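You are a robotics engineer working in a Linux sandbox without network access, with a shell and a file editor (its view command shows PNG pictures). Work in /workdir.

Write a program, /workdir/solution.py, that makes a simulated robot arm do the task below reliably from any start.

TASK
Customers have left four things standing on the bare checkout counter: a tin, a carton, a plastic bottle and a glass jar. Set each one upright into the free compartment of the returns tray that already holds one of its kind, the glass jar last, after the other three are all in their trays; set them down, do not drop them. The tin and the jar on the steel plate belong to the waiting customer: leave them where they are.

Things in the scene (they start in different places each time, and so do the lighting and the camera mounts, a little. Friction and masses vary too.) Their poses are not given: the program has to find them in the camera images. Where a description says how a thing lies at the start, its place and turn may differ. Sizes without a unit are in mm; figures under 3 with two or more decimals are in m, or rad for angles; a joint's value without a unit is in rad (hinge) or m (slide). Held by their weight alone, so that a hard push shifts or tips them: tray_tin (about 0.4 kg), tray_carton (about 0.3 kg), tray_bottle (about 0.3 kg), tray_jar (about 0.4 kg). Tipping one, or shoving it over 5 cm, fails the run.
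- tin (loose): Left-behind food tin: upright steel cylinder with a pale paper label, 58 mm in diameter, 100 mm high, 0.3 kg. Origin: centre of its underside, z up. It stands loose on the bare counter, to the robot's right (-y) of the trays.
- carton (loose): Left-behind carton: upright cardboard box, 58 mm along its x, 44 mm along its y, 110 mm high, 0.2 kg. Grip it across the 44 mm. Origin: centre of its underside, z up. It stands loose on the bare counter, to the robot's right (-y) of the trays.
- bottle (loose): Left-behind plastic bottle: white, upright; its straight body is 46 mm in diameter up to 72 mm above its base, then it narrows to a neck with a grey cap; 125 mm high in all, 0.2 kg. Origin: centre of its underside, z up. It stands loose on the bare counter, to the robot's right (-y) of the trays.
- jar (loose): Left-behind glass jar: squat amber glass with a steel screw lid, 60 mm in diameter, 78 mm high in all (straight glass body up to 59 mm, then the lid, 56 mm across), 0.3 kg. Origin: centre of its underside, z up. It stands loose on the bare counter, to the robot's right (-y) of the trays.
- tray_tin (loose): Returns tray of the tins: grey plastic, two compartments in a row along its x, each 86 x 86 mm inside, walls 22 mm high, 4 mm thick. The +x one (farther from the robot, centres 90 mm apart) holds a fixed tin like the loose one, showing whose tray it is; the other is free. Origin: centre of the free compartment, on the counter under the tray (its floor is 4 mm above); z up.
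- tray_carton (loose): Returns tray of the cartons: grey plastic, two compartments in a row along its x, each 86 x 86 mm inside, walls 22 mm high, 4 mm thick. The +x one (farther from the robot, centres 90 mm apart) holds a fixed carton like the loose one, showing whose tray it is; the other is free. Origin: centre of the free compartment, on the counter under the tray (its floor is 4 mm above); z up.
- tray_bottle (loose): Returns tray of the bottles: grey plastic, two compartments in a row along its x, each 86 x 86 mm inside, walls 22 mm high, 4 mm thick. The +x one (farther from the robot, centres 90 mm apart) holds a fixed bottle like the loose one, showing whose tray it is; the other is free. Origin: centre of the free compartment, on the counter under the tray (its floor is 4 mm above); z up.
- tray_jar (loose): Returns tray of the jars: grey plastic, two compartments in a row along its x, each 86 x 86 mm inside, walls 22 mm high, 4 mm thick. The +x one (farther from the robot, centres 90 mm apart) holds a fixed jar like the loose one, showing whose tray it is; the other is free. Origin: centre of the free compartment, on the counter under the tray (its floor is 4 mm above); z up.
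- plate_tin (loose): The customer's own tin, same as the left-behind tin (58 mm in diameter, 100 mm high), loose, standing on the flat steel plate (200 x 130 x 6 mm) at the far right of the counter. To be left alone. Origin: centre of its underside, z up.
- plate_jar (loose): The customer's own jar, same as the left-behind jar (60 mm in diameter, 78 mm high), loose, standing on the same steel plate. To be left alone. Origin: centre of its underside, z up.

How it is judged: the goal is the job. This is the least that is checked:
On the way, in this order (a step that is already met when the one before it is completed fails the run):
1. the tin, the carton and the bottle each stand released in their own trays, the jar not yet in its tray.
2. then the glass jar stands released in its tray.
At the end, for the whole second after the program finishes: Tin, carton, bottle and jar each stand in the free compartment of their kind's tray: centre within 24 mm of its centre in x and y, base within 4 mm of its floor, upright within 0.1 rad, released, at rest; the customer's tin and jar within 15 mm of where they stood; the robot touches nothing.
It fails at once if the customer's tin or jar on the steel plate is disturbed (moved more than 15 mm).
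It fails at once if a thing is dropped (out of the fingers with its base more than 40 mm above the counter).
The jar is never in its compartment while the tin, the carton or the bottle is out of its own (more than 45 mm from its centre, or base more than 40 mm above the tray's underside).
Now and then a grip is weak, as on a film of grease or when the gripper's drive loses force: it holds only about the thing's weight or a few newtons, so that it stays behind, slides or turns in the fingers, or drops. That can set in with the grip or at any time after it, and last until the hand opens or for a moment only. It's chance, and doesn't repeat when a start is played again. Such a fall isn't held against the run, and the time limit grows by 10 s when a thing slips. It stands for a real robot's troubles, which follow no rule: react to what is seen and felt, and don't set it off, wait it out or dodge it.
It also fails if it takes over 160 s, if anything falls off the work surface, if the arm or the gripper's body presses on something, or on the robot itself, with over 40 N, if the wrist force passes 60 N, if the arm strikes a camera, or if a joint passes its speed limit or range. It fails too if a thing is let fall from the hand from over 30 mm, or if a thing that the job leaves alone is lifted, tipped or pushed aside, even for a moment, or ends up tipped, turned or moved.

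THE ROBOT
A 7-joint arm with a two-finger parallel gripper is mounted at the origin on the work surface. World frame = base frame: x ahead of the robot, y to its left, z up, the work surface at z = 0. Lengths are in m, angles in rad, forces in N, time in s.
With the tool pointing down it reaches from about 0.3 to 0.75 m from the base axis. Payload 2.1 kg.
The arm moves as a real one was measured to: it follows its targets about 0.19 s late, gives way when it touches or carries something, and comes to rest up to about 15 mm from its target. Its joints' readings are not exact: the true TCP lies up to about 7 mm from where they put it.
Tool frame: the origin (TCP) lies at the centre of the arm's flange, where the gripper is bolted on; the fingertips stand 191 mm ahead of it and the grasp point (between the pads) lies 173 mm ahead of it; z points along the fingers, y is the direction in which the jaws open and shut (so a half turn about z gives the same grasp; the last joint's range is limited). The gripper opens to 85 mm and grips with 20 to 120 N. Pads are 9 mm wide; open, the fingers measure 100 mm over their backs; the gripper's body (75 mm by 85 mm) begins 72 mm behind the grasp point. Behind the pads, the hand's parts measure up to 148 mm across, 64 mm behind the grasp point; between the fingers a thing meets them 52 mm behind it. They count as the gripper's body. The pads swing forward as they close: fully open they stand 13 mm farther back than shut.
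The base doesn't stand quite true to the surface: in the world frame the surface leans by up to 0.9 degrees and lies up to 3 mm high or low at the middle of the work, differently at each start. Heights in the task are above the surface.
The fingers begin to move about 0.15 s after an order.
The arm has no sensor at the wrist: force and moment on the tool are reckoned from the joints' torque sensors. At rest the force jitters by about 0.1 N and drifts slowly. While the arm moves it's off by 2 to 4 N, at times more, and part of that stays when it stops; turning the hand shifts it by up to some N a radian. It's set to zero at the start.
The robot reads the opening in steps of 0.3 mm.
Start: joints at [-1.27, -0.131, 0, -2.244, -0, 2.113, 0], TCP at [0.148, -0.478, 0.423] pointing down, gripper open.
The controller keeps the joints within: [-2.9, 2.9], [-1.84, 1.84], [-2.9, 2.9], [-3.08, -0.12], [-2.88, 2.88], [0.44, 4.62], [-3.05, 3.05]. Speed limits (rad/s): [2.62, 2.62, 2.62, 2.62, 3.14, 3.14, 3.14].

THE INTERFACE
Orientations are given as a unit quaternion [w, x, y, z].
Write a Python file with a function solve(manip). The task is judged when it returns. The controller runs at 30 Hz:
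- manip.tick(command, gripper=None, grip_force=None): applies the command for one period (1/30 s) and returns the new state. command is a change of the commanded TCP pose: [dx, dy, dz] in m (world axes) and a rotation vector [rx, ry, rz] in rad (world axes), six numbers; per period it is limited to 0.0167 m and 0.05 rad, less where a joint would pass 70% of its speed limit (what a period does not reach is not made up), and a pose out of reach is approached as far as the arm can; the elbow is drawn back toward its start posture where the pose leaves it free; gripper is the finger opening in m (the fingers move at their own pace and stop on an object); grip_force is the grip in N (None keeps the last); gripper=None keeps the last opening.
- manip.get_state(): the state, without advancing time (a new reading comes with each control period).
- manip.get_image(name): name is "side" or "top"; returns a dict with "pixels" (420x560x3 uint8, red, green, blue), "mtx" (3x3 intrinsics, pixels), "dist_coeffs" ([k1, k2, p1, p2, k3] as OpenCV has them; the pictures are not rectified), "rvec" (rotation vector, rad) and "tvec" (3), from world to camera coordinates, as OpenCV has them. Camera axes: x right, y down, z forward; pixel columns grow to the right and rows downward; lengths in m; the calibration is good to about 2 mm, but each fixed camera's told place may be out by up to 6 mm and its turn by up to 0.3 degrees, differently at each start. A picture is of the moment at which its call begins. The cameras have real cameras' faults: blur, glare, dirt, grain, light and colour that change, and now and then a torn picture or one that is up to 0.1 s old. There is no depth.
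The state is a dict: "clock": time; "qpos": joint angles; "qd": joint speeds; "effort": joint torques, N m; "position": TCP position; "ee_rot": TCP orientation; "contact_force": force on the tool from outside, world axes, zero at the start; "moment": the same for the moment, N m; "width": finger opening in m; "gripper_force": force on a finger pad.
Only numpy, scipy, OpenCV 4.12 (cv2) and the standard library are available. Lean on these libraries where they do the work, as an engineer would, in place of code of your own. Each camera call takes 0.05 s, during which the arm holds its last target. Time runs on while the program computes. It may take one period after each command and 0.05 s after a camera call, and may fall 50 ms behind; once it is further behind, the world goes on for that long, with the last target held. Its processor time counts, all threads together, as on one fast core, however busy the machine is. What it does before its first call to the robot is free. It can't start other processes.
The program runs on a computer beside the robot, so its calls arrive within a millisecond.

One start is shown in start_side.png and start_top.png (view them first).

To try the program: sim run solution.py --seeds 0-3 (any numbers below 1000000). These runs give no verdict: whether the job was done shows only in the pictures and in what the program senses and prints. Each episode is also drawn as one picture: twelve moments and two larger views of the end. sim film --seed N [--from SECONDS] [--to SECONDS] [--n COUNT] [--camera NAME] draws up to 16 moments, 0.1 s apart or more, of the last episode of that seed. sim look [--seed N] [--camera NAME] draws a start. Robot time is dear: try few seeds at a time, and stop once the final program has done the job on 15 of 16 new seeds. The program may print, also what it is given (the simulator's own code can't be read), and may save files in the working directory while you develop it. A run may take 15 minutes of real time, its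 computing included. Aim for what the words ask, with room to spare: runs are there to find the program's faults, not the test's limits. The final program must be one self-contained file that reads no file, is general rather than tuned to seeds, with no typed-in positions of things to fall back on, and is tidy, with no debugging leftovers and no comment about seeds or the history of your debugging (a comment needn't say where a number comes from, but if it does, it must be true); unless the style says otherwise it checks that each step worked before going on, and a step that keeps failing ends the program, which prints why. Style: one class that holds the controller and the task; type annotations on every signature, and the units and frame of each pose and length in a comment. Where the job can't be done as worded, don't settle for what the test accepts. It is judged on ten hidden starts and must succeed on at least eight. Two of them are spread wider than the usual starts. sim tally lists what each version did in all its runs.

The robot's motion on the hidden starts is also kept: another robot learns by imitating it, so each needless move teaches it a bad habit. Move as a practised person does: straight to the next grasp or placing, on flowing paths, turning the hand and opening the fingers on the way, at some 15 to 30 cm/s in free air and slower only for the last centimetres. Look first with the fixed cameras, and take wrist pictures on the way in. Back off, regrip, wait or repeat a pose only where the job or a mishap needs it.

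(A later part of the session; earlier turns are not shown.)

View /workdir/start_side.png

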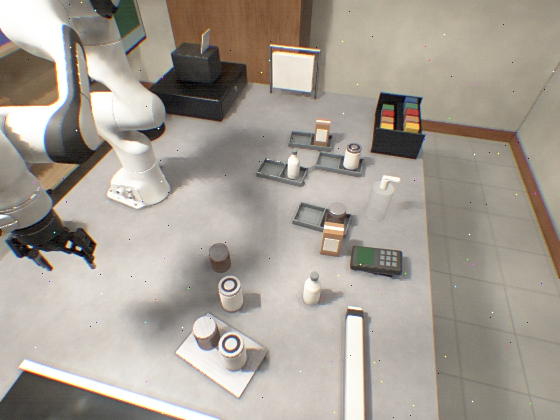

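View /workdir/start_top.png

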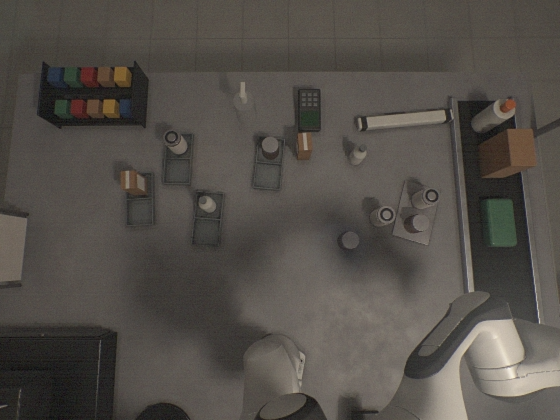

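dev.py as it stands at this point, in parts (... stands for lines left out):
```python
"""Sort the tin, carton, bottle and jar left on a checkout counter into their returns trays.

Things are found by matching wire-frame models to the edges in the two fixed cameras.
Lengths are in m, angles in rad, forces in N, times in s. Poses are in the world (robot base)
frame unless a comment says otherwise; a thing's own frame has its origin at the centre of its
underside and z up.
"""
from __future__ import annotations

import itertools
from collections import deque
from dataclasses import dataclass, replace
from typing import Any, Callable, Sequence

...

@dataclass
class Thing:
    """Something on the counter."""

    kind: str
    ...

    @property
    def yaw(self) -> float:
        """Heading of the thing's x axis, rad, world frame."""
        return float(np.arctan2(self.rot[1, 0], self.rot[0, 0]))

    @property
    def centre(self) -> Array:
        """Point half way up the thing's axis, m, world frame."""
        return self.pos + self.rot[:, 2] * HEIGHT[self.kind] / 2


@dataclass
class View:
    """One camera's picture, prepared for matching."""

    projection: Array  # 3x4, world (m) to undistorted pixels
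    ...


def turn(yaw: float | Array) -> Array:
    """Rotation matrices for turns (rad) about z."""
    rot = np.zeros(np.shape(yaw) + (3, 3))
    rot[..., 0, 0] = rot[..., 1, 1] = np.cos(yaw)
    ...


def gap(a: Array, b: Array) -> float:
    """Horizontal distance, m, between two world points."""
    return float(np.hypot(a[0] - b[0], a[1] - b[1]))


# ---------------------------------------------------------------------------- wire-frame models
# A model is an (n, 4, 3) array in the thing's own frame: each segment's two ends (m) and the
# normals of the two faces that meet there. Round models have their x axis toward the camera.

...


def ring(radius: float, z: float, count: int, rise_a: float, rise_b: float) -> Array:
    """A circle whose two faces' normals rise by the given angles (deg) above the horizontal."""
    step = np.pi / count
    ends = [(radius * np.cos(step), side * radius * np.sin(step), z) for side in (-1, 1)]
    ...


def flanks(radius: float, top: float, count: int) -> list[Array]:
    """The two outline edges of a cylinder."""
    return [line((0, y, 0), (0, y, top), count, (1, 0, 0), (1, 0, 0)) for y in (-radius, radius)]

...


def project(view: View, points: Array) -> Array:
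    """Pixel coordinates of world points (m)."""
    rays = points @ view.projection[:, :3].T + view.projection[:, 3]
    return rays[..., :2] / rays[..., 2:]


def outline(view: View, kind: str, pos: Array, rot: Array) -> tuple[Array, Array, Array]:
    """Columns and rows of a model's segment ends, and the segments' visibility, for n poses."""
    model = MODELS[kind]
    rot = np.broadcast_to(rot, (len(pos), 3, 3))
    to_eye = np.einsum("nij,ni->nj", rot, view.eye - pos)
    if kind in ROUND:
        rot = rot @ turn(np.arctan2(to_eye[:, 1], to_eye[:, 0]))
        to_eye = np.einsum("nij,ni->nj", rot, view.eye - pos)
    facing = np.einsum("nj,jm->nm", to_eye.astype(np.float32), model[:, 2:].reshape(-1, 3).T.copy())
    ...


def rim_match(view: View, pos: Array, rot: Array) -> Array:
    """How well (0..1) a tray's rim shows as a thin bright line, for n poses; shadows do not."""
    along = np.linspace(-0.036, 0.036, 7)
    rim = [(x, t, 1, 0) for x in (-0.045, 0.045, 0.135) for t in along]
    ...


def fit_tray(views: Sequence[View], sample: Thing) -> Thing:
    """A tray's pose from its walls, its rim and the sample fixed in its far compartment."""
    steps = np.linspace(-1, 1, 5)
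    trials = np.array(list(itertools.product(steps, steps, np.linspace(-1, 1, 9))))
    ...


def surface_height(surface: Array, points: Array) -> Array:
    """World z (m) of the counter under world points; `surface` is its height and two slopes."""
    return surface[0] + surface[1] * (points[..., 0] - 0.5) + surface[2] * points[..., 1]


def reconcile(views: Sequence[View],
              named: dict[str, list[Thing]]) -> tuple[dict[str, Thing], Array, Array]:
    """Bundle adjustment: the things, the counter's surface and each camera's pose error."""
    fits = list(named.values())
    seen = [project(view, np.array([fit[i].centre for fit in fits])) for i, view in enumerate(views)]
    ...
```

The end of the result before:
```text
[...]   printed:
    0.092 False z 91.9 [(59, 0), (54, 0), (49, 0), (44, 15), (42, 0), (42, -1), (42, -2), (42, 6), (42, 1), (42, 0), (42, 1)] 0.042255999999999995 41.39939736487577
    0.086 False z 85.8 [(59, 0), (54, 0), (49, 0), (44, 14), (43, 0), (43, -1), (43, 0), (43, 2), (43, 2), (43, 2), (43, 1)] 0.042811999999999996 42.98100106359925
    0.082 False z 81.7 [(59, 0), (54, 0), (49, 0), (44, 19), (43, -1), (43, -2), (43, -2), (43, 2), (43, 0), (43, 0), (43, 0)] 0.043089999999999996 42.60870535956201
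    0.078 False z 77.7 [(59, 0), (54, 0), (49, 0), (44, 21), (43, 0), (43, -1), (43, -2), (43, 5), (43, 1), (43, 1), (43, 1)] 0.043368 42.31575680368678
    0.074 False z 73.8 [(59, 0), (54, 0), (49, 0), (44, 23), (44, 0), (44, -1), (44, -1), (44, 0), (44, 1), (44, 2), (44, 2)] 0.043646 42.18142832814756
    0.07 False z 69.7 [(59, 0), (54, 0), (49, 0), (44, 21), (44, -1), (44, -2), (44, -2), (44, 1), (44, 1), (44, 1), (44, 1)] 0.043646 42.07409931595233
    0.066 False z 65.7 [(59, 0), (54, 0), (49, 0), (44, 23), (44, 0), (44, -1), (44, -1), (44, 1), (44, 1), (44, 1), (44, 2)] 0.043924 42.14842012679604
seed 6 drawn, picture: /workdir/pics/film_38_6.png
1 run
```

```bash
cd /workdir; cat > solution.py <<'E'
"""Sort the tin, carton, bottle and jar left on a checkout counter into their returns trays.

Things are found by matching wire-frame models to the edges in the two fixed cameras. Each is
carried along a low, smoothed route and set down by touch. A thing that slips is looked for,
stood up if it has fallen over, and taken again.

Lengths are in m, angles in rad, forces in N, times in s. Points and poses are in the world
(robot base) frame unless a comment says otherwise. A thing's own frame has its origin at the
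centre of its underside and z up. A hand pose is [x, y, z, yaw, pitch]: the grasp point, the
heading of the tool's x axis, and how far the hand leans toward that heading from pointing down.
The hand frame has the tool's axes and its origin at the grasp point.
"""
from __future__ import annotations

import itertools
from collections import Counter, deque
from dataclasses import dataclass, replace
from typing import Any, Iterable, Iterator, Sequence

import cv2
import numpy as np
from scipy.ndimage import maximum_filter
from scipy.optimize import least_squares, linear_sum_assignment
from scipy.spatial.transform import Rotation

Array = np.ndarray
Area = tuple[tuple[float, float], tuple[float, float]]  # ranges of world x and y, m
Leg = tuple[Array, float]  # hand pose to go to, and the speed on the way, m/s
UP = np.array([0.0, 0.0, 1.0])

# The scene. Sizes in m: height, width between the jaws, radius round the footprint.
KINDS = ("tin", "carton", "bottle", "jar")
ROUND = ("tin", "bottle", "jar")
HEIGHT = {"tin": 0.100, "carton": 0.110, "bottle": 0.125, "jar": 0.078, "tray": 0.022}
WIDTH = {"tin": 0.058, "carton": 0.044, "bottle": 0.046, "jar": 0.060}
RADIUS = {"tin": 0.029, "carton": 0.036, "bottle": 0.023, "jar": 0.030}
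CARTON_LENGTH = 0.058  # m along its x
TRAY_PITCH = 0.090  # m from the free compartment to the occupied one, along the tray's x
TRAY_FLOOR = 0.004  # m above the counter
PLATE_TOP = 0.006  # m above the counter
WORK_AREA: Area = ((0.24, 0.76), (-0.62, 0.62))
CAMERAS = ("top", "side")
MIN_MATCH = 0.3  # edge match (1 is perfect) below which a thing counts as not seen

# The robot.
PERIOD = 1 / 30  # s
LAG = 7  # periods by which the hand trails its path
GRASP_DEPTH = 0.173  # m from the TCP to the grasp point, along the tool's z
SAG = 0.0035  # m by which the hand usually hangs nearer the base axis than the joints report
FULL_OPENING = 0.085  # m
GRIP_FORCE = 40.0  # N
GRIP_HEIGHT = {"tin": 0.068, "carton": 0.078, "bottle": 0.073, "jar": 0.050}  # m, thing's frame
TOUCH_FORCE = 5.0  # N upward that counts as contact
CRUISE, RISE, NEAR, CREEP = 0.27, 0.17, 0.12, 0.04  # m/s
TURN_RATE = 1.1  # rad/s
MAX_TRIES = 5  # grasps per thing


@dataclass
class Thing:
    """Something on the counter."""

    kind: str
    pos: Array  # origin, m, world frame
    rot: Array  # 3x3, own frame to world frame
    match: float = 0.0

    @property
    def yaw(self) -> float:
        """Heading of the thing's x axis, rad, world frame."""
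        return float(np.arctan2(self.rot[1, 0], self.rot[0, 0]))

    @property
    def centre(self) -> Array:
        """Point half way up the thing's axis, m, world frame."""
        return self.pos + self.rot[:, 2] * HEIGHT[self.kind] / 2

    @property
    def upright(self) -> bool:
        return bool(self.rot[2, 2] > np.cos(0.1))


@dataclass
class View:
    """One camera's picture, prepared for matching."""

    projection: Array  # 3x4, world (m) to undistorted pixels
    eye: Array  # camera position, m, world frame
    light: Array  # per pixel: log of the brightness
    edges: Array  # per pixel: strength (0..1) times cos and sin of twice the gradient's angle


def turn(yaw: float | Array) -> Array:
    """Rotation matrices for turns (rad) about z."""
    rot = np.zeros(np.shape(yaw) + (3, 3))
    rot[..., 0, 0] = rot[..., 1, 1] = np.cos(yaw)
    rot[..., 1, 0] = np.sin(yaw)
    rot[..., 0, 1] = -np.sin(yaw)
    rot[..., 2, 2] = 1.0
    return rot


def gap(a: Array, b: Array) -> float:
    """Horizontal distance, m, between two world points."""
    return float(np.hypot(a[0] - b[0], a[1] - b[1]))


def surface_height(surface: Array, points: Array) -> Array:
    """World z (m) of the counter under world points; `surface` is its height and two slopes."""
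    return surface[0] + surface[1] * (points[..., 0] - 0.5) + surface[2] * points[..., 1]


# ------------------------------------------------------------------------------------- models
# A wire-frame model is an (n, 4, 3) array in the thing's own frame: each segment's two ends (m)
# and the normals of the two faces that meet there. Round models are spun to face the camera
# with their x axis.

def line(start: Sequence[float], end: Sequence[float], count: int,
         face_a: Sequence[float], face_b: Sequence[float]) -> Array:
    """A straight edge in `count` segments."""
    points = np.linspace(start, end, count + 1)
    faces = [np.tile(face, (count, 1)) for face in (face_a, face_b)]
    return np.stack([points[:-1], points[1:], *faces], axis=1)


def ring(radius: float, z: float, count: int, rise_a: float, rise_b: float) -> Array:
    """A circle whose two faces' normals rise by the given angles (deg) above the horizontal."""
    step = np.pi / count
    ends = [(radius * np.cos(step), side * radius * np.sin(step), z) for side in (-1, 1)]
    faces = [(np.cos(rise), 0.0, np.sin(rise)) for rise in np.radians([rise_a, rise_b])]
    return np.array(ends + faces) @ turn(2 * step * np.arange(count)).transpose(0, 2, 1)


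def flanks(radius: float, top: float, count: int) -> list[Array]:
    """The two outline edges of a cylinder."""
    return [line((0, y, 0), (0, y, top), count, (1, 0, 0), (1, 0, 0)) for y in (-radius, radius)]


def rectangle(x0: float, x1: float, y: float, z: float, face: Array, facing: int) -> list[Array]:
    """A level rectangle where `face` meets walls that face outward (1) or inward (-1)."""
    count = max(3, round((x1 - x0) / 0.018))
    return ([line((x0, s * y, z), (x1, s * y, z), count, face, (0, s * facing, 0))
             for s in (-1, 1)]
            + [line((x, -y, z), (x, y, z), 4, face, (s * facing, 0, 0))
               for s, x in ((-1, x0), (1, x1))])


def build_models() -> dict[str, Array]:
    """Outlines and markings: the ring on the tin, the tape on the carton, the lid and the cap."""
    carton = rectangle(-0.029, 0.029, 0.022, 0.11, UP, 1)
    carton += rectangle(-0.029, 0.029, 0.022, 0.0, -UP, 1)
    for sx, sy in itertools.product((-1, 1), repeat=2):
        x, y = sx * 0.029, sy * 0.022
        carton.append(line((x, y, 0), (x, y, 0.11), 6, (sx, 0, 0), (0, sy, 0)))
    carton += [line((-0.029, y, 0.11), (0.029, y, 0.11), 3, UP, UP) for y in (-0.007, 0.007)]
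    shoulders = [line((-0.009, s * 0.0205, 0.074), (-0.005, s * 0.011, 0.097), 2,
                      (0.9, 0, -0.45), (0.9, 0, -0.45)) for s in (-1, 1)]
    parts = {
        "tin": [ring(0.029, 0.1, 16, 90, 0), ring(0.021, 0.1, 14, 90, 90),
                ring(0.014, 0.1, 10, 90, 90), ring(0.029, 0.002, 16, -90, 0),
                *flanks(0.029, 0.1, 6)],
        "jar": [ring(0.028, 0.078, 18, 90, 0), ring(0.028, 0.064, 16, 0, 0),
                ring(0.03, 0.0, 16, -90, 0), *flanks(0.03, 0.059, 5)],
        "bottle": [ring(0.0105, 0.125, 10, 90, 0), ring(0.0105, 0.109, 10, 0, 0),
                   ring(0.023, 0.072, 16, 25, 0), ring(0.023, 0.0, 16, -90, 0),
                   *flanks(0.023, 0.072, 6), *shoulders],
        "carton": carton,
        "tray": [*rectangle(-0.047, 0.137, 0.047, 0.022, UP, 1),
                 *rectangle(-0.047, 0.137, 0.047, 0.0, -UP, 1),
                 *rectangle(-0.043, 0.043, 0.043, 0.022, UP, -1),
                 *rectangle(-0.043, 0.043, 0.043, TRAY_FLOOR, -UP, -1)],
        "plate": rectangle(-0.1, 0.1, 0.065, PLATE_TOP, UP, 1),
    }
    return {kind: np.concatenate(part).astype(np.float32) for kind, part in parts.items()}


def build_fingers() -> Array:
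    """Corners (m, hand frame) of the boxes that make up the fully open fingers."""
    # Each link, in mm: its ends' y and z, half its thickness, and its extent in x.
    links = [((46.5, 3), (51, -32), 3.5, (-4.5, 4.5)), ((51, -32), (50, -58), 4, (-7, 7)),
             ((50, -58), (67, -66), 4, (-7, 7)), ((67, -66), (60, -106), 6, (-12, 12)),
             ((60, -106), (31, -108), 2, (-4, 4)), ((14, -99), (51, -65), 9, (9, 14)),
             ((14, -99), (51, -65), 9, (-14, -9)), ((0, -105), (0, -97), 20, (-18, 18))]
    boxes = []
    for start, end, half, extent in links:
        along = np.subtract(end, start) * half / np.hypot(*np.subtract(end, start))
        corners = [point + across * along[::-1] * (-1, 1) for across in (-1, 1)
                   for point in (start - 0.6 * along, end + 0.6 * along)]
        boxes += [[(x, side * y, z) for x in extent for y, z in corners] for side in (-1, 1)]
    return np.array(boxes) / 1000


MODELS = build_models()
FINGERS = build_fingers()


# ------------------------------------------------------------------------------ edge matching

def make_view(frames: Sequence[dict[str, Any]]) -> View:
    """A view from the mean of one camera's pictures, at the camera's told pose."""
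    told = frames[0]
    image = sum(frame["pixels"].astype(np.float32) for frame in frames) / len(frames)
    around = np.ones((3, 3), np.uint8)
    around[1, 1] = 0
    image = cv2.min(cv2.max(image, cv2.erode(image, around)), cv2.dilate(image, around))  # specks
    image = cv2.undistort(image, told["mtx"], told["dist_coeffs"])
    light_and_hue = np.float32([[0.25, 0.5, 0.25], [0.8, 0, -0.8], [0.8, -0.8, 0]])
    image = cv2.transform(cv2.log(cv2.GaussianBlur(image, (3, 3), 0.5) + 20), light_and_hue)
    gx, gy = (cv2.Scharr(image, -1, dx, 1 - dx, scale=1 / 32) for dx in (1, 0))
    xx, yy, xy = (cv2.transform(g, np.ones((1, 3))) for g in (gx * gx, gy * gy, gx * gy))
    energy = xx + yy
    energy += 4 * np.median(energy[::4, ::4]) + 0.012 ** 2  # grain must not count as edges
    rot = cv2.Rodrigues(told["rvec"])[0]
    return View(told["mtx"] @ np.column_stack([rot, told["tvec"]]), -rot.T @ told["tvec"],
                image[..., 0].copy(), cv2.merge([(xx - yy) / energy, 2 * xy / energy]))


def corrected(view: View, error: Array) -> View:
    """The view from a camera shifted by error[:3] (m) and turned by error[3:] (rad), world axes."""
    matrix = view.projection[:, :3] @ cv2.Rodrigues(error[3:])[0].T
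    eye = view.eye + error[:3]
    return replace(view, projection=np.column_stack([matrix, -matrix @ eye]), eye=eye)


def project(view: View, points: Array) -> Array:
    """Pixel coordinates of world points (m)."""
    rays = points @ view.projection[:, :3].T + view.projection[:, 3]
    return rays[..., :2] / rays[..., 2:]


def outline(view: View, kind: str, pos: Array, rot: Array) -> tuple[Array, Array, Array]:
    """Columns and rows of a model's segment ends, and the segments' visibility, for n poses."""
    ends, faces = (part.reshape(-1, 3).T.copy() for part in np.split(MODELS[kind], 2, axis=1))
    to_eye = np.einsum("nij,ni->nj", rot, view.eye - pos)
    if kind in ROUND:
        rot = rot @ turn(np.arctan2(to_eye[:, 1], to_eye[:, 0]))
        to_eye = np.einsum("nij,ni->nj", rot, view.eye - pos)
    facing = np.einsum("nj,jm->nm", to_eye.astype(np.float32), faces) > 0
    linear = (view.projection[:, :3] @ rot).astype(np.float32)
    origin = (pos @ view.projection[:, :3].T + view.projection[:, 3]).astype(np.float32)
    rays = linear @ ends + origin[:, :, None]
    return rays[:, 0] / rays[:, 2], rays[:, 1] / rays[:, 2], facing[:, ::2] | facing[:, 1::2]


def match(views: Sequence[View], kind: str, pos: Array, rot: Array) -> Array:
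    """How well (-1..1) the pictures' edges follow a model's visible edges, for n poses."""
    scores = np.zeros(len(pos))
    rot = np.broadcast_to(rot, (len(pos), 3, 3))
    for view, start in itertools.product(views, range(0, len(pos), 512)):
        batch = slice(start, start + 512)
        u, v, visible = outline(view, kind, pos[batch], rot[batch])
        du, dv = u[:, 1::2] - u[:, ::2], v[:, 1::2] - v[:, ::2]
        edges = cv2.remap(view.edges, u[:, ::2] + du / 2, v[:, ::2] + dv / 2, cv2.INTER_LINEAR)
        length = np.sqrt(du * du + dv * dv) + 1e-6
        along = (edges[..., 0] * (dv * dv - du * du) - 2 * edges[..., 1] * du * dv) / length
        scores[batch] += (along * visible).sum(axis=1) / (length * visible).sum(axis=1)
    return scores / len(views)


def refine(views: Sequence[View], thing: Thing, reach: float, swing: float = 0.0) -> Thing:
    """The best matching pose within about `reach` (m) sideways and `swing` (rad) in yaw."""
    if thing.kind in ROUND and thing.upright:
        swing = 0.0
    steps = np.linspace(-1, 1, 7)
    trials = np.array(list(itertools.product(steps, steps, steps[1:-1] * 1.5 if swing else [0])))
    for _ in range(3):
        rot = turn(trials[:, 2] * swing) @ thing.rot
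        pos = thing.centre + trials * (reach, reach, 0) - rot[:, :, 2] * HEIGHT[thing.kind] / 2
        scores = match(views, thing.kind, pos, rot)
        best = scores.argmax()
        thing = Thing(thing.kind, pos[best], rot[best], float(scores[best]))
        reach, swing = reach / 3, swing / 2.5
    return thing


def refine_freely(views: Sequence[View], thing: Thing) -> Thing:
    """The best matching pose nearby when height and tilt are unknown too; needs both views."""
    trials = np.random.default_rng(0).normal(size=(6, 600, 6)) * ([0.008] * 3 + [0.2] * 3)
    trials[:, 0] = 0
    for trial in trials * 0.65 ** np.arange(6)[:, None, None]:
        rot = Rotation.from_rotvec(trial[:, 3:]).as_matrix() @ thing.rot
        pos = thing.centre + trial[:, :3] - rot[:, :, 2] * HEIGHT[thing.kind] / 2
        scores = match(views, thing.kind, pos, rot)
        best = scores.argmax()
        thing = Thing(thing.kind, pos[best], rot[best], float(scores[best]))
    return thing


def standing_turns(kind: str) -> Array:
    """The distinct orientations (n, 3, 3) in which a thing can stand."""
    if kind == "tray":
        return turn(np.linspace(-0.42, 0.42, 7))
    return turn(np.zeros(1) if kind in ROUND else np.arange(10) * np.pi / 10)


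def fallen_turns(kind: str, tilt: float, count: int) -> Array:
    """Orientations (n, 3, 3) of a thing tipped by `tilt` (rad) in `count` directions."""
    rolls = (0.0,) if kind in ROUND else (0.0, np.pi / 2)
    angles = itertools.product(np.arange(count) * 2 * np.pi / count, [tilt], rolls)
    return Rotation.from_euler("ZYZ", list(angles)).as_matrix()


def search(views: Sequence[View], kind: str, turns: Array, area: Area,
           surface: Array) -> list[Thing]:
    """Rough poses, best first, of a thing that rests on the counter in one of the `turns`.

    The first view picks the places worth trying in the others.
    """
    xs, ys = (np.arange(low, high, 0.006) for low, high in area)
    grid = np.stack(np.meshgrid(xs, ys, [0.0], indexing="ij"), axis=-1).reshape(-1, 3)
    grid[:, 2] = surface_height(surface, grid)
    busy = cv2.GaussianBlur(cv2.magnitude(*cv2.split(views[0].edges)), (0, 0), 8)
    pixels = project(views[0], grid + UP * HEIGHT[kind] / 2).reshape(len(xs), len(ys), 2)
    busy = cv2.remap(busy, pixels.astype(np.float32), None, cv2.INTER_LINEAR).ravel()
    tried = np.flatnonzero(busy >= np.median(busy))
    offsets = -turns[:, :, 2] * HEIGHT[kind] / 2  # from a grid point to the thing's origin
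    offsets[:, 2] = -(MODELS[kind][:, 0] @ turns[:, 2].T).min(axis=0)
    scores = np.zeros((len(turns), len(grid)))
    for row, rot, offset in zip(scores, turns, offsets):
        first = match(views[:1], kind, grid[tried] + offset, rot)
        best = np.argsort(-first)[:len(tried) // 10]
        kept = tried[best]
        row[kept] = first[best]
        for view in views[1:]:
            row[kept] += np.max([match([view], kind, grid[kept] + offset + (0, dy, 0), rot)
                                 for dy in (-0.006, 0, 0.006)], axis=0)
    top = scores.max(axis=0)
    peaks = np.flatnonzero((top > 0) & (top == maximum_filter(top.reshape(len(xs), -1), 9).ravel()))
    peaks = peaks[np.argsort(-top[peaks])][:40]
    return [Thing(kind, grid[peak] + offsets[i], turns[i], float(top[peak]) / len(views))
            for peak, i in zip(peaks, scores[:, peaks].argmax(axis=0))]


def rim_match(view: View, pos: Array, rot: Array) -> Array:
    """How well (0..1) a tray's rim shows as a thin bright line, for n poses; shadows do not."""
    along = np.linspace(-0.036, 0.036, 7)
    rim = [(x, t, 1, 0) for x in (-0.045, 0.045, 0.135) for t in along]
    rim += [(x + t, y, 0, 1) for x in (0.0, TRAY_PITCH) for y in (-0.045, 0.045) for t in along]
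    points = np.array([(x + d * nx, y + d * ny, HEIGHT["tray"])
                       for d in (-0.005, 0.0, 0.005) for x, y, nx, ny in rim])
    pixels = project(view, pos[:, None] + points @ rot.transpose(0, 2, 1)).astype(np.float32)
    before, on, after = np.split(cv2.remap(view.light, pixels, None, cv2.INTER_LINEAR), 3, axis=1)
    ridge = on - (before + after) / 2 - 0.3 * np.abs(before - after)
    return np.tanh(np.maximum(ridge, 0) / 0.1).mean(axis=1)


def fit_tray(views: Sequence[View], sample: Thing) -> Thing:
    """A tray's pose from its walls, its rim and the sample fixed in its far compartment."""
    steps = np.linspace(-1, 1, 5)
    trials = np.array(list(itertools.product(steps, steps, np.linspace(-1, 1, 9))))
    for reach, swing in ((0.005, 0.14), (0.0015, 0.03)):
        far = sample.pos + trials * (reach, reach, 0)
        rot = turn(sample.yaw + trials[:, 2] * swing)
        pos = far - rot[:, :, 0] * TRAY_PITCH - UP * TRAY_FLOOR
        best = np.argmax(match(views, "tray", pos, rot) + match(views, sample.kind, far, rot)
                         + np.mean([rim_match(view, pos, rot) for view in views], axis=0))
        sample = replace(sample, pos=far[best], rot=rot[best])
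    return Thing("tray", pos[best], rot[best])


def finger_shift(view: View, pos: Array, rot: Array) -> tuple[Array, float]:
    """Pixels by which the dark, open fingers are off a supposed hand pose, and the match."""
    zoom, half, reach = 4, 48, 5
    middle = np.round(project(view, pos - rot[:, 2] * 0.05))

    def silhouette(solids: Array) -> Array:
        mask = np.zeros((2 * half * zoom,) * 2, np.float32)
        for corners in (project(view, pos + solids @ rot.T) - middle + half + 0.5) * zoom - 0.5:
            cv2.fillConvexPoly(mask, cv2.convexHull(np.int32(np.round(corners * 16))), 1.0, shift=4)
        return mask

    fingers = silhouette(FINGERS)
    body = np.concatenate([ring(0.05, z, 16, 0, 0)[:, 0] for z in (-GRASP_DEPTH, -0.113)])
    compared = cv2.dilate(fingers, np.ones((4 * zoom + 1,) * 2)) * (1 - silhouette(body[None]))
    patch = cv2.getRectSubPix(view.light, (2 * (half + reach),) * 2, tuple(middle - 0.5))
    scores = cv2.matchTemplate(-cv2.resize(patch, None, fx=zoom, fy=zoom),
                               cv2.GaussianBlur(fingers, (0, 0), 0.7 * zoom),
                               cv2.TM_CCOEFF_NORMED, mask=compared)
    _, score, _, place = cv2.minMaxLoc(scores)
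    return np.array(place) / zoom - reach, score


# ----------------------------------------------------------------------------- the first look
# Until the cameras' errors are known, a thing is a list of fits, one from each view.

def fit_each(views: Sequence[View], thing: Thing, reach: float) -> list[Thing]:
    """Fit a thing in each view alone, starting within `reach` (m) of the given pose."""
    first = refine(views[:1], thing, reach, 0.2)
    return [first] + [refine([view], first, 0.012, 0.05) for view in views[1:]]


def quality(fits: Sequence[Thing]) -> float:
    return float(np.mean([fit.match for fit in fits]))


def find_standing(views: Sequence[View], kind: str, number: int, area: Area,
                  taken: Sequence[Array]) -> list[list[Thing]]:
    """The `number` best matches that keep away from the `taken` points (m) and each other."""
    apart = 0.085 if kind == "tray" else 0.05
    guesses = [guess for guess in search(views, kind, standing_turns(kind), area, np.zeros(3))
               if all(gap(guess.pos, point) > apart for point in taken)]
    fits = [fit_each(views, guess, 0.006) for guess in guesses[:2 * number + 1]]
    kept: list[list[Thing]] = []
    for fit in sorted(fits, key=quality, reverse=True):
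        if all(gap(fit[0].pos, other[0].pos) > apart for other in kept):
            kept.append(fit)
    if len(kept) < number or quality(kept[number - 1]) < MIN_MATCH:
        raise RuntimeError(f"the cameras cannot make out every {kind}")
    return kept[:number]


def onto_plate(views: Sequence[View], fits: Sequence[Thing]) -> list[Thing]:
    """Fits made at counter level, slid along their lines of sight up to the plate's top."""
    sights = [view.eye - fit.centre for view, fit in zip(views, fits)]
    return [replace(fit, pos=fit.pos + s * PLATE_TOP / s[2]) for fit, s in zip(fits, sights)]


def plate_match(views: Sequence[View], tin: Sequence[Thing], jar: Sequence[Thing]) -> float:
    """How well the steel plate's edges show round a tin and a jar."""
    span = tin[0].pos - jar[0].pos
    if np.hypot(*span[:2]) > 0.16:
        return 0.0
    steps = np.linspace(-1, 1, 7)
    trials = np.array(list(itertools.product(steps * 0.012, steps * 0.012, steps * 0.15)))
    rot = turn(np.arctan2(span[1], span[0]) + trials[:, 2])
    shift = trials * (1, 1, 0) - UP * PLATE_TOP
    return float(np.mean([match([view], "plate", (t.pos + j.pos) / 2 + shift, rot).max()
                          for view, t, j in zip(views, tin, jar)]))


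def identify(views: Sequence[View]) -> dict[str, list[Thing]]:
    """The loose things, the samples fixed in the trays, and the customer's things, by name."""
    x_range, (right, left) = WORK_AREA
    trays = [fit[0] for fit in find_standing(views, "tray", 4, (x_range, (-0.25, left)), [])]
    far = [tray.pos + tray.rot[:, 0] * TRAY_PITCH + UP * TRAY_FLOOR for tray in trays]
    samples = [[fit_each(views, Thing(kind, pos, tray.rot), 0.015) for pos, tray in zip(far, trays)]
               for kind in KINDS]
    _, order = linear_sum_assignment([[-quality(fit) for fit in row] for row in samples])
    named = {"sample_" + kind: row[i] for kind, row, i in zip(KINDS, samples, order)}

    area = (x_range, (right, min(tray.pos[1] for tray in trays) + 0.05))
    taken = far + [tray.pos for tray in trays]
    found = {}
    for kind, number in (("tin", 2), ("carton", 1), ("jar", 2), ("bottle", 1)):
        found[kind] = find_standing(views, kind, number, area, taken)
        taken += [fit[0].pos for fit in found[kind]]

    tins, jars = ([onto_plate(views, fit) for fit in found[kind]] for kind in ("tin", "jar"))
    scores = np.array([[plate_match(views, tin, jar) for jar in jars] for tin in tins])
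    if scores.max() < 0.15:
        raise RuntimeError("the cameras cannot tell which tin and jar are on the steel plate")
    i, j = np.unravel_index(scores.argmax(), scores.shape)
    return named | {"plate_tin": tins[i], "plate_jar": jars[j],
                    "tin": found["tin"][1 - i], "jar": found["jar"][1 - j],
                    "carton": found["carton"][0], "bottle": found["bottle"][0]}


def reconcile(views: Sequence[View],
              named: dict[str, list[Thing]]) -> tuple[dict[str, Thing], Array, Array]:
    """Bundle adjustment: the things, the counter's surface and each camera's pose error."""
    by_view = list(zip(*named.values()))
    centres = np.array([[fit.centre for fit in fits] for fits in by_view])
    seen = [project(view, points) for view, points in zip(views, centres)]
    trust = np.clip([[fit.match for fit in fits] for fits in by_view], 0.1, 0.7) / 0.2  # 1/pixel
    spread = np.array([0.002, 0.008, 0.008] + ([0.003] * 3 + [0.0025] * 3) * len(views))

    def unpack(values: Array) -> tuple[Array, Array, Array]:
        shared = values[:len(spread)] * spread
        points = centres[0].copy()
        points[:, :2] += values[len(spread):].reshape(-1, 2) * 0.003
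        points[:, 2] += surface_height(shared[:3], points)
        return points, shared[:3], shared[3:].reshape(-1, 6)

    def residuals(values: Array) -> Array:
        points, _, errors = unpack(values)
        misses = np.ravel([(project(corrected(view, error), points) - pixels) * weight[:, None]
                           for view, error, pixels, weight in zip(views, errors, seen, trust)])
        return np.concatenate([2 * np.arcsinh(misses / 2), values[:len(spread)]])

    start = np.zeros(len(spread) + 2 * len(named))
    points, surface, errors = unpack(least_squares(residuals, start, method="lm", ftol=1e-3).x)
    things = {name: replace(fits[0], pos=fits[0].pos + point - fits[0].centre, match=quality(fits))
              for (name, fits), point in zip(named.items(), points)}
    return things, surface, errors


# ----------------------------------------------------------------------------------- planning

def hand_rotation(pose: Array) -> Rotation:
    """Tool orientation, world frame, of one hand pose or of n."""
    roll = np.full_like(pose[..., 3], np.pi)
    return Rotation.from_euler("xyz", np.stack([roll, pose[..., 4], pose[..., 3]], axis=-1))


def raised(pose: Array, height: float) -> Array:
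    """A hand pose moved up by `height` (m)."""
    return pose + (0, 0, height, 0, 0)


def hand_points(opening: float) -> Array:
    """Points (m, hand frame) on the outside of the hand and wrist at a finger opening (m)."""
    half = opening / 2
    corners = [(0.005, half, 0.018), (0.005, half + 0.008, 0.018), (0.008, half + 0.012, -0.02),
               (0.018, half / 2 + 0.044, -0.04), (0.018, 0.074, -0.06), (0.018, 0.03, -0.052),
               (0.038, 0.02, -0.072), (0.02, 0.043, -0.072), (0.04, 0.03, -0.12),
               (0.07, 0.05, -0.18)]
    return np.array([(sx * x, sy * y, z) for x, y, z in corners for sx in (-1, 1) for sy in (-1, 1)])


def posts(things: Iterable[Thing]) -> Array:
    """Things as upright cylinders: rows of x, y, radius and top (m, world frame)."""
    rows = []
    for thing in things:
        if thing.kind == "tray":
            spots = itertools.product(np.linspace(-0.03, 0.12, 6), (-0.03, 0, 0.03), [0.022])
            rows += [(x, y, 0.022, z) for x, y, z in thing.pos + np.array(list(spots)) @ thing.rot.T]
        else:
            radius = RADIUS[thing.kind]
            axis = np.linspace(thing.pos, 2 * thing.centre - thing.pos, 4)
            bulge = radius * np.hypot(*thing.rot[:2, 2])
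            rows += [(x, y, radius, z + bulge) for x, y, z in axis[-1 if thing.upright else 0:]]
    return np.array(rows)


def spacing(poses: Array, points: Array, obstacles: Array) -> tuple[Array, Array]:
    """How far (m) each hand point is beside and above each post, for n hand poses."""
    world = poses[:, None, :3] + points @ hand_rotation(poses).as_matrix().transpose(0, 2, 1)
    dx, dy = world[..., :1] - obstacles[:, 0], world[..., 1:2] - obstacles[:, 1]
    return np.sqrt(dx * dx + dy * dy) - obstacles[:, 2], world[..., 2:] - obstacles[:, 3]


def clearance(poses: Array, points: Array, obstacles: Array) -> Array:
    """The least room (m) between the hand points and the posts, for n hand poses."""
    return np.maximum(*spacing(poses, points, obstacles)).min(axis=(1, 2))


def route(start: Array, goal: Array, points: Array, obstacles: Array, margin: float) -> list[Leg]:
    """Legs from a hand pose up, across and to above another, `margin` (m) over all in the way.

    The route bows a little toward the robot where that is easier than climbing.
    """
    share = np.linspace(0, 1, 25)[:, None]
    span = goal - start
    inward = np.array([span[1], -span[0], 0, 0, 0])
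    inward *= -np.sign(inward @ (start + goal))
    first, last = np.triu_indices(len(share), 1)
    between = (share - share[first, 0]) / (share[last, 0] - share[first, 0])
    options = []
    for bow in np.linspace(0, 0.25, 6):
        path = start + share * span + 4 * share * (1 - share) * bow * inward
        if options and np.hypot(path[:, 0], path[:, 1]).min() < 0.33:
            break
        beside, above = spacing(path, points, obstacles)
        need = path[:, 2] + np.where(beside < 0.024, margin - above, 0).max(axis=(1, 2))
        chords = need[first] + between * (need[last] - need[first])
        path[:, 2] = np.where((between >= 0) & (between <= 1), chords, 0).max(axis=1)  # one arch
        length = np.linalg.norm(np.diff([start, *path, goal], axis=0)[:, :3], axis=1).sum()
        options.append((length + path[:, 2].max(), path))
    path = min(options, key=lambda option: option[0])[1]
    return [(path[0], RISE)] + [(pose, CRUISE) for pose in path[1:]]


def timed(start: Array, legs: Sequence[Leg]) -> Array:
    """One hand pose per period along the legs, with corners and changes of speed rounded off."""
    poses = np.array([start] + [pose for pose, _ in legs])
    steps = np.diff(poses, axis=0)
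    durations = np.maximum(np.linalg.norm(steps[:, :3], axis=1) / [speed for _, speed in legs],
                           np.linalg.norm(steps[:, 3:], axis=1) / TURN_RATE)
    times = np.concatenate([[0], np.cumsum(durations + 1e-6)])
    window = np.hanning(15)[1:-1] / np.hanning(15).sum()
    ticks = np.arange(2 - len(window), times[-1] / PERIOD + len(window)) * PERIOD
    return np.column_stack([np.convolve(np.interp(ticks, times, values), window, "valid")
                            for values in poses.T])


# ------------------------------------------------------------------------ controller and task

class CheckoutClearer:
    """Drives the arm and does the task. A step that cannot be done raises RuntimeError."""

    def __init__(self, manip: Any) -> None:
        self.manip = manip
        self.state = manip.get_state()
        self.tcp_pos = np.array(self.state["position"])  # commanded TCP, m, world frame
        self.tcp_rot = Rotation.from_quat(self.state["ee_rot"], scalar_first=True)
        self.opening = FULL_OPENING  # ordered finger opening, m
        self.trim = np.zeros(6)  # integral correction: m and rad, world axes
        self.wrenches: deque[Array] = deque(maxlen=24)  # recent force (N) and moment (N m)

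        self.offset = np.zeros(3)  # hand as the cameras see it minus as reported, m, world axes
        self.offset_cov = np.diag([0.003, 0.003, 0.003]) ** 2  # m^2
        self.offset_used = np.zeros(3)  # follows `offset` gently
        self.sighted = False

        heading = self.tcp_rot.apply([1, 0, 0])
        self.lookout = np.array([*self.hand(), np.arctan2(heading[1], heading[0]), 0.0])
        self.trail = deque([self.lookout] * (LAG + 1), maxlen=LAG + 1)  # recent hand poses ordered

        self.things: dict[str, Thing] = {}  # all that is on the counter, by name
        self.surface = np.zeros(3)
        self.camera_errors = np.zeros((len(CAMERAS), 6))
        self.first_views: list[View] = []
        self.unseen: set[str] = set()  # set down by touch, not yet confirmed by a camera
        self.held = Thing("", np.zeros(3), np.eye(3))  # pose of the held thing, hand frame
        self.held_pitch = 0.0  # hand pitch (rad) at which it is upright
        self.held_width = 0.0  # m
        self.weak_periods = 0

    # Arm control

    @property
    def pose(self) -> Array:
        """The hand pose last ordered."""
        return self.trail[-1]

    def rotation(self) -> Rotation:
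        """Measured tool orientation, world frame."""
        return Rotation.from_quat(self.state["ee_rot"], scalar_first=True)

    def misreading(self, point: Array) -> Array:
        """True minus reported position (m, world axes) of the hand near a world point."""
        return self.offset_used - SAG * point[:3] * (1, 1, 0) / np.hypot(point[0], point[1])

    def hand(self) -> Array:
        """Best estimate of the grasp point, m, world frame."""
        point = self.state["position"] + self.rotation().apply(UP * GRASP_DEPTH)
        return point + self.misreading(point)

    def step(self, pose: Array) -> None:
        """Order a hand pose for one period, correcting for how the arm lags and sticks."""
        self.trail.append(pose)
        self.offset_used += np.clip(self.offset - self.offset_used, -0.001, 0.001)
        due = self.trail[0]
        error = np.concatenate([due[:3] - self.hand(),
                                (hand_rotation(due) * self.rotation().inv()).as_rotvec()])
        # Errors made while travelling say nothing about those at rest, so the integral fades then.
        slow = 1 / (1 + (gap(due, self.trail[1]) / PERIOD / 0.05) ** 2)
        self.trim += PERIOD * (2 * slow * error - 3 * (1 - slow) * self.trim)
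        self.trim = self.trim.clip(-0.02, 0.02)
        correction = self.trim + 0.35 * error
        rot = Rotation.from_rotvec(correction[3:]) * hand_rotation(pose)
        pos = pose[:3] - self.misreading(pose) + correction[:3] - rot.apply(UP * GRASP_DEPTH)
        shift, twist = pos - self.tcp_pos, (rot * self.tcp_rot.inv()).as_rotvec()
        shift /= max(1.0, np.linalg.norm(shift) / 0.016)
        twist /= max(1.0, np.linalg.norm(twist) / 0.048)
        self.tcp_pos += shift
        self.tcp_rot = Rotation.from_rotvec(twist) * self.tcp_rot
        self.state = self.manip.tick(np.concatenate([shift, twist]), gripper=self.opening,
                                     grip_force=GRIP_FORCE)
        self.wrenches.append(np.concatenate([self.state["contact_force"], self.state["moment"]]))

    def glide(self, legs: Sequence[Leg], settle: int = 0) -> Iterator[None]:
        """Follow the legs and stay `settle` more periods, yielding after each period."""
        path = timed(self.pose, legs)
        for pose in [*path, *[path[-1]] * settle]:
            self.step(pose)
            yield

    def hold(self, periods: int) -> None:
        for _ in range(periods):
            self.step(self.pose)

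    def push(self) -> Array:
        """Force (N) and moment (N m), world axes, that have newly come onto the tool."""
        wrenches = np.array(self.wrenches)
        if len(wrenches) < self.wrenches.maxlen:
            return np.zeros(6)
        return min(wrenches[-2:], key=lambda wrench: wrench[2]) - np.median(wrenches[:-4], axis=0)

    def stops_on_contact(self) -> bool:
        """Stop where the hand is if it comes down on something or bumps into something."""
        force = self.push()[:3]
        lowering = self.pose[2] <= self.trail[0][2] and gap(self.pose, self.trail[0]) < 0.02
        if not (lowering and force[2] > TOUCH_FORCE) and np.linalg.norm(force) < 20:
            return False
        self.trail.extend([np.concatenate([self.hand(), self.trail[0][3:]])] * (LAG + 1))
        return True

    def obstacles(self) -> Array:
        """Posts for everything on the counter, and one for the counter itself."""
        counter = (0.0, 0.0, 2.0, surface_height(self.surface, self.pose))
        return np.vstack([posts(self.things.values()), counter])

    def go_to(self, goal: Array) -> None:
        """Take the empty hand to a hand pose in free air."""
        legs = route(self.pose, goal, hand_points(self.opening), self.obstacles(), 0.03)
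        for _ in self.glide(legs, LAG):
            if self.stops_on_contact():
                raise RuntimeError("the hand ran into something")

    # Looking

    def look(self, count: int = 1) -> list[View]:
        """A view from each camera, averaged over `count` pictures."""
        return [corrected(make_view([self.manip.get_image(name) for _ in range(count)]), error)
                for name, error in zip(CAMERAS, self.camera_errors)]

    def survey(self) -> None:
        """Find everything on the counter, and the cameras' errors and the counter's lean."""
        try:
            views = self.look(3)
            named = identify(views)
        except RuntimeError:
            views = self.look(8)
            named = identify(views)
        self.things, self.surface, self.camera_errors = reconcile(views, named)
        self.first_views = [corrected(v, error) for v, error in zip(views, self.camera_errors)]
        for kind in KINDS:
            self.things["tray_" + kind] = fit_tray(self.first_views, self.things["sample_" + kind])

    def sight_hand(self, side: View, row_noise: float) -> None:
        """Update the hand's offset (Kalman) from the open fingers; `row_noise` is in pixels."""
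        point = self.hand() + self.offset - self.offset_used
        shift, score = finger_shift(side, point, self.rotation().as_matrix())
        if self.state["width"] < FULL_OPENING - 0.002 or not score > 0.6:
            return
        slope = (project(side, point + 0.001 * np.eye(3)) - project(side, point)).T / 0.001
        cov = self.offset_cov + 0.001 ** 2 * np.eye(3)
        doubt = np.linalg.inv(slope @ cov @ slope.T + np.diag([0.35, row_noise]) ** 2)
        if shift @ doubt @ shift < 14:
            gain = cov @ slope.T @ doubt
            self.offset, self.offset_cov = self.offset + gain @ shift, cov - gain @ slope @ cov
            self.sighted = True

    def is_clear_match(self, thing: Thing) -> bool:
        """Whether a fit is about as good as that of the sample of its kind in this light."""
        return thing.match > max(MIN_MATCH, 0.68 * self.things["sample_" + thing.kind].match)

    def is_unclaimed(self, thing: Thing) -> bool:
        """Whether a fit keeps away from every other known thing."""
        return all(gap(thing.centre, other.centre) > 0.042 for name, other in self.things.items()
                   if name != thing.kind and other.kind != "tray")

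    def confirm(self, views: Sequence[View], kind: str) -> bool:
        """Whether a camera shows a thing standing about where it should; updates its pose."""
        fits = [refine([view], self.things[kind], 0.012, 0.15) for view in views]
        best = max(fits, key=lambda fit: fit.match)
        if not (best.upright and self.is_clear_match(best)):
            return False
        self.things[kind] = best
        self.unseen.discard(kind)
        return True

    def locate(self, views: Sequence[View], kind: str) -> Thing:
        """Search the whole counter for a thing that may stand, lean or lie."""
        def novelty(fit: Thing) -> float:
            before = match(self.first_views, kind, fit.pos[None], fit.rot)[0]
            return fit.match - (0.0 if fit.upright else max(before, 0.0) / 2)

        fits = [refine(views, self.things[kind], 0.015, 0.2)]
        for turns in (standing_turns(kind), fallen_turns(kind, 0.45, 8),
                      fallen_turns(kind, np.pi / 2, 20)):
            guesses = filter(self.is_unclaimed, search(views, kind, turns, WORK_AREA, self.surface))
            for guess in sorted(guesses, key=novelty, reverse=True)[:2]:
                mirrored = replace(guess, pos=2 * guess.centre - guess.pos,
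                                   rot=turn(np.pi) @ guess.rot)
                for start in (guess, mirrored) if guess.rot[2, 2] < 0.1 else (guess,):
                    free = refine_freely(views, start)
                    if abs(free.rot[2, 2]) > np.sin(0.15) and free.rot[2, 2] < np.cos(0.15):
                        fits.append(replace(free, match=free.match - 0.05))
                    if start.upright or start.rot[2, 2] < 0.1:
                        fits.append(refine(views, start, 0.008, 0.2))
        best = max(filter(self.is_unclaimed, fits), key=novelty, default=None)
        if best is None or best.match < MIN_MATCH:
            raise RuntimeError(f"the cameras cannot find the {kind}")
        return best

    def look_for(self, kind: str) -> None:
        """Move the hand aside and see where a thing is; search everywhere if it is not there."""
        aside = np.array([*turn(0.25) @ self.pose[:3], self.pose[3], 0.0])
        aside[2] = 0.19
        self.go_to(aside)
        if self.confirm(self.look(2), kind):
            return
        self.go_to(self.lookout)
        views = self.look(3)
        for other in KINDS:
            sample = refine(views, self.things["sample_" + other], 0.02, 0.1)
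            if gap(sample.pos, self.things["sample_" + other].pos) > 0.004 and self.is_clear_match(sample):
                self.things["sample_" + other] = sample
                self.things["tray_" + other] = fit_tray(views, sample)
        for missing in [other for other in KINDS if other == kind or not self.confirm(views, other)]:
            self.things[missing] = self.locate(views, missing)
            self.unseen.discard(missing)

    # Picking and placing

    def plan_grip(self, kind: str) -> tuple[Array, float, float]:
        """The roomiest hand pose to take a thing with, the opening (m) and the room left (m)."""
        thing = self.things[kind]
        axis, width, height = thing.rot[:, 2], WIDTH[kind], GRIP_HEIGHT[kind]
        if kind == "carton":
            across = 0 if abs(thing.rot[2, 0]) + 0.1 < abs(thing.rot[2, 1]) else 1
            width = (CARTON_LENGTH, width)[across]
            yaws = np.array([np.arctan2(-thing.rot[0, across], thing.rot[1, across])])
        elif thing.upright:
            yaws = np.linspace(-1.5, 1.5, 21)
        else:
            yaws = np.array([np.arctan2(axis[1], axis[0])])
        yaws = (yaws + np.pi / 2) % np.pi - np.pi / 2
        # The hand leans half as far as the thing, so it need lean no farther to stand it up.
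        tilts = np.arctan2(turn(yaws)[:, :, 0] @ axis, axis[2])
        if kind == "bottle" and axis[2] < 0.5:
            height = 0.05
        poses = np.column_stack([np.tile(thing.pos + axis * height, (len(yaws), 1)), yaws, tilts / 2])
        others = posts(other for other in self.things.values() if other is not thing)
        for opening in (FULL_OPENING, min(FULL_OPENING, width + 0.024)):
            room = clearance(poses, hand_points(opening), others)
            best = np.argmax(room.clip(max=0.025) - 0.004 * abs(yaws - self.things["tray_" + kind].yaw))
            if room[best] > 0.012:
                break
        return poses[best], opening, float(room[best])

    def pick(self, kind: str) -> bool:
        """Reach for a thing and grip it; False if the hand came down on it or holds nothing."""
        thing = self.things[kind]
        grip, opening, _ = self.plan_grip(kind)
        customer = posts([self.things["plate_tin"], self.things["plate_jar"]])
        if clearance(grip[None], hand_points(opening), customer)[0] < 0.002:
            raise RuntimeError(f"the {kind} cannot be taken without touching the customer's things")
        legs = route(self.pose, grip, hand_points(FULL_OPENING), self.obstacles(), 0.03)
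        to_sight = not self.sighted
        for _ in self.glide(legs + [(raised(grip, 0.015), NEAR), (grip, 0.06)], 3):
            if self.hand()[2] > legs[0][0][2] - 0.025:
                self.opening = opening
            if to_sight and gap(self.hand(), grip) < 0.008 and gap(self.pose, grip) < 0.001:
                side = make_view([self.manip.get_image("side")])
                self.sight_hand(corrected(side, self.camera_errors[1]), 2.0)
                to_sight = False
            if self.stops_on_contact():
                if np.linalg.norm(self.hand() - grip[:3]) > 0.008:
                    print(f"The hand met something on its way down to the {kind}.")
                    self.sighted = False
                    return False
                break

        views = self.look()
        self.sight_hand(views[1], 0.9)
        for placed in list(self.unseen):
            if not self.confirm(views, placed) and kind == "jar":
                self.look_for(placed)
                return self.next_kind() == kind and self.pick(kind)

        self.opening = 0.0
        for _ in range(30):
            before = self.state["width"]
            self.hold(1)
            if self.state["gripper_force"] > GRIP_FORCE / 2 and before - self.state["width"] < 0.002:
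                break
        self.held_width, self.weak_periods = self.state["width"], 0
        if self.state["gripper_force"] < GRIP_FORCE / 2 or self.held_width < WIDTH[kind] - 0.007:
            print(f"The grip on the {kind} is not good.")
            self.release()
            return False
        origin = hand_rotation(grip).inv().apply(thing.pos - self.hand()) * (1, 0, 1)
        self.held_pitch = -grip[4]
        standing = hand_rotation(np.array([0, 0, 0, 0, self.held_pitch])).as_matrix().T
        self.held = Thing(kind, origin, standing)
        del self.things[kind]
        return True

    def slipping(self) -> bool:
        """Whether the jaws have closed in on the held thing or their force stays away."""
        weak = self.state["gripper_force"] < GRIP_FORCE / 3
        self.weak_periods = self.weak_periods + 1 if weak else 0
        return self.held_width - self.state["width"] > 0.0013 or self.weak_periods > 15

    def loaded_points(self) -> Array:
        """Points (m, hand frame) on the hand and round the base of the thing in it."""
        base = MODELS[self.held.kind][:, 0]
        base = base[base[:, 2] < 0.003][::2]
        return np.vstack([hand_points(self.held_width + 0.02), self.held.pos + base @ self.held.rot.T])

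    def standing_poses(self, spots: Array, yaws: Array) -> Array:
        """Hand poses that stand the held thing on n world points (m) at n yaws (rad)."""
        poses = np.column_stack([spots, yaws, np.full(len(yaws), self.held_pitch)])
        poses[:, :3] -= hand_rotation(poses).apply(self.held.pos)
        return poses

    def carry(self, goal: Array, watch_grip: bool) -> Iterator[None]:
        """Take the held thing to a hand pose and feel for the ground, yielding while in the air."""
        legs = route(self.pose, goal, self.loaded_points(), self.obstacles(), 0.04)
        legs[0] = (legs[0][0], NEAR)
        for _ in self.glide(legs + [(raised(goal, 0.025), NEAR), (raised(goal, -0.012), CREEP)], LAG):
            yield

    def release(self) -> None:
        """Open the fingers just clear of the thing."""
        start = self.state["width"]
        self.opening = FULL_OPENING if start < 0.035 else min(FULL_OPENING, start + 0.024)
        for _ in range(30):
            self.hold(1)
            if self.state["width"] > min(start + 0.006, FULL_OPENING - 0.002):
                return
        raise RuntimeError("the fingers do not open")

    def let_go(self) -> None:
        """Release the held thing and note where it should then stand."""
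        base = self.hand() + self.rotation().apply(self.held.pos)
        base[2] = surface_height(self.surface, base)
        if any(gap(base, self.things["tray_" + kind].pos) < 0.03 for kind in KINDS):
            base[2] += TRAY_FLOOR
        self.things[self.held.kind] = Thing(self.held.kind, base, turn(self.pose[3]))
        self.release()

    def set_aside(self) -> None:
        """Stand the held thing on the nearest free spot of the counter, to take it anew."""
        here = self.pose[:3]
        steps = np.linspace(-0.24, 0.24, 17)
        spots = here + np.array(list(itertools.product(steps, steps, [0.0])))
        reach = np.hypot(spots[:, 0], spots[:, 1])
        low, high = (0.42, 0.56) if self.held_pitch else (0.34, 0.68)
        spots = spots[(reach > low) & (reach < high) & (spots[:, 0] > 0.3)]
        spots[:, 2] = surface_height(self.surface, spots)
        poses = self.standing_poses(spots, np.full(len(spots), self.pose[3]))
        others = posts(self.things.values())
        plate = (self.things["plate_tin"].pos + self.things["plate_jar"].pos) / 2
        others = np.vstack([others, (plate[0], plate[1], 0.1, plate[2] + 0.02)])
        others[:, 3] += 0.02
        room = clearance(poses, self.loaded_points(), others).clip(max=0.03)
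        goal = poses[np.argmax(20 * room - np.hypot(*(spots - here).T[:2]))]
        for _ in self.carry(goal, False):
            if self.stops_on_contact() or self.state["width"] < 0.012:
                break
        self.let_go()

    def deliver(self, kind: str) -> bool:
        """Set the held thing into its tray; False if it was not felt to land there cleanly."""
        tray = self.things["tray_" + kind]
        yaws = tray.yaw + (np.linspace(-0.45, 0.45, 7) if kind in ROUND else np.zeros(1))
        poses = self.standing_poses(np.tile(tray.pos + UP * TRAY_FLOOR, (len(yaws), 1)), yaws)
        tall = posts(thing for thing in self.things.values() if thing.kind != "tray")
        room = clearance(poses, hand_points(WIDTH[kind] + 0.024), tall).clip(max=0.02)
        goal = poses[np.argmax(room - 0.004 * abs(yaws - tray.yaw))]

        landed = False
        for _ in self.carry(goal, True):
            landed = self.stops_on_contact()
            entering = gap(self.pose, goal) < 0.003 and self.pose[2] < goal[2] + 0.015
            if landed or (self.slipping() and not entering):
                break
        if gap(self.hand(), goal) > 0.012 or not (landed or entering):
            print(f"The {kind} slipped or caught on the way.")
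            self.hold(LAG)
            if self.state["width"] < 0.012:
                self.let_go()
            else:
                self.set_aside()
            return False

        # Early contact is either the tray's wall or a thing that has slid down in the fingers.
        early = self.hand()[2] - goal[2] > 0.010
        for _ in range(2 if early else 0):
            print(f"The {kind} touched down early.")
            height = self.hand()[2]
            landed = self.lower_beside_contact(goal[2])
            if self.hand()[2] < goal[2] + 0.010 or abs(self.hand()[2] - height) < 0.004:
                break
        clean = landed and not early and not self.slipping()
        self.let_go()
        self.unseen.add(kind)
        return clean

    def lower_beside_contact(self, floor: float) -> bool:
        """Shift away from the point of contact and lower again toward the hand height `floor`."""
        force, moment = np.split(self.push(), 2)
        moment = moment - np.cross(self.rotation().apply(UP * GRASP_DEPTH + self.held.pos), force)
        toward = np.cross(UP, moment)
        over = raised(self.pose, 0.006)
        over[:3] -= 0.007 * toward / max(np.linalg.norm(toward), 0.05)
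        down = raised(over, floor - 0.012 - over[2])
        for _ in self.glide([(over, CREEP)], 3):
            pass
        return any(self.stops_on_contact() for _ in self.glide([(down, CREEP)], LAG))

    # The task

    def in_tray(self, kind: str) -> bool:
        thing, tray = self.things[kind], self.things["tray_" + kind]
        return thing.upright and bool(np.abs((thing.pos - tray.pos) @ tray.rot)[:2].max() < 0.022)

    def next_kind(self) -> str | None:
        """The thing to take next: one with room round it, nearest the trays, the jar last."""
        left = [kind for kind in KINDS if not self.in_tray(kind)]
        if len(left) < 2:
            return left[0] if left else None
        return max((kind for kind in left if kind != "jar"),
                   key=lambda kind: min(self.plan_grip(kind)[2], 0.02)
                   + 0.01 * self.things[kind].pos[1])

    def run(self) -> None:
        """Put the four things into their trays."""
        self.survey()
        tries: Counter[str] = Counter()
        while kind := self.next_kind():
            tries[kind] += 1
            if tries[kind] > MAX_TRIES:
                raise RuntimeError(f"the {kind} is not in its tray after {MAX_TRIES} tries")
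            standing = self.things[kind].upright
            if not self.pick(kind):
                self.look_for(kind)
            elif not standing:
                self.set_aside()
                self.look_for(kind)
            elif not self.deliver(kind) or kind == "jar":
                self.look_for(kind)


def solve(manip: Any) -> None:
    cv2.setNumThreads(1)
    try:
        CheckoutClearer(manip).run()
    except RuntimeError as reason:
        print(f"Stopped: {reason}.")
    else:
        print("All four things were seen standing in their trays.")
E
cat > hooks.py <<'E'

# ---- development hooks
import pickle, time
Base=CheckoutClearer
class Dev(Base):
    def __init__(s,m):
        s.log=[]; s.tag=''; s.pics=[]; s.frames={'top':[],'side':[]}
        class P:
            def __getattr__(_,k): return getattr(m,k)
            def get_image(_,n):
                f=m.get_image(n); s.frames[n].append(f); s.pics.append((s.tag,s.state,n,f)); return f
        super().__init__(P())
    def step(s,p):
        super().step(p); s.log.append((s.tag,s.state,p,s.hand(),np.r_[s.trail[0][:3]-s.hand(),(hand_rotation(s.trail[0])*s.rotation().inv()).as_rotvec()],s.trim.copy()))
    def pick(s,k):
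        s.tag=k+' pick'; g,o,r=s.plan_grip(k); ok=super().pick(k)
        print('%s t%.1f ok%d room %.0f op %.0f yaw %.2f pitch %.2f err'%(k,s.state['clock'],ok,r*1000,o*1000,g[3],g[4]),((s.hand()-g[:3])*1000).round(1),'off',(s.offset*1000).round(1),'w %.1f'%(s.state['width']*1000)); s.tag=k+' carry'; return ok
    def let_go(s):
        k=s.held.kind; b=s.hand()+s.rotation().apply(s.held.pos); F=s.push()[2]; w=s.state['width']; s.tag=k+' open'; super().let_go()
        print('    letgo t%.1f'%s.state['clock'],((b-s.things['tray_'+k].pos-UP*.004)*1000).round(1),'F %.1f w %.1f'%(F,w*1000))
    def confirm(s,v,k):
        ok=super().confirm(v,k); print('      confirm',k,ok,((s.things[k].pos-s.things['tray_'+k].pos)*1000).round(1)[:2],round(s.things[k].match,2)); return ok
    def locate(s,v,k):
        t=super().locate(v,k); print('      locate',k,t.centre.round(3),t.rot[:,2].round(2),round(t.match,2)); return t
def solve(m):
    cv2.setNumThreads(1); np.set_printoptions(suppress=True); s=Dev(m)
    try: s.run(); print('DONE')
    except RuntimeError as e: print('STOPPED',e)
    finally:
        name='logs2/%d.pkl'%(time.time()*1000%1e8); print(name)
        pickle.dump(dict(log=s.log,pics=s.pics,errors=s.camera_errors,surface=s.surface,T={k:(t.kind,t.pos,t.rot) for k,t in s.things.items()}),open(name,'wb'))
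E
mkdir -p logs2; cat solution.py hooks.py > dev.py; sim run dev.py --seeds 11-16
```

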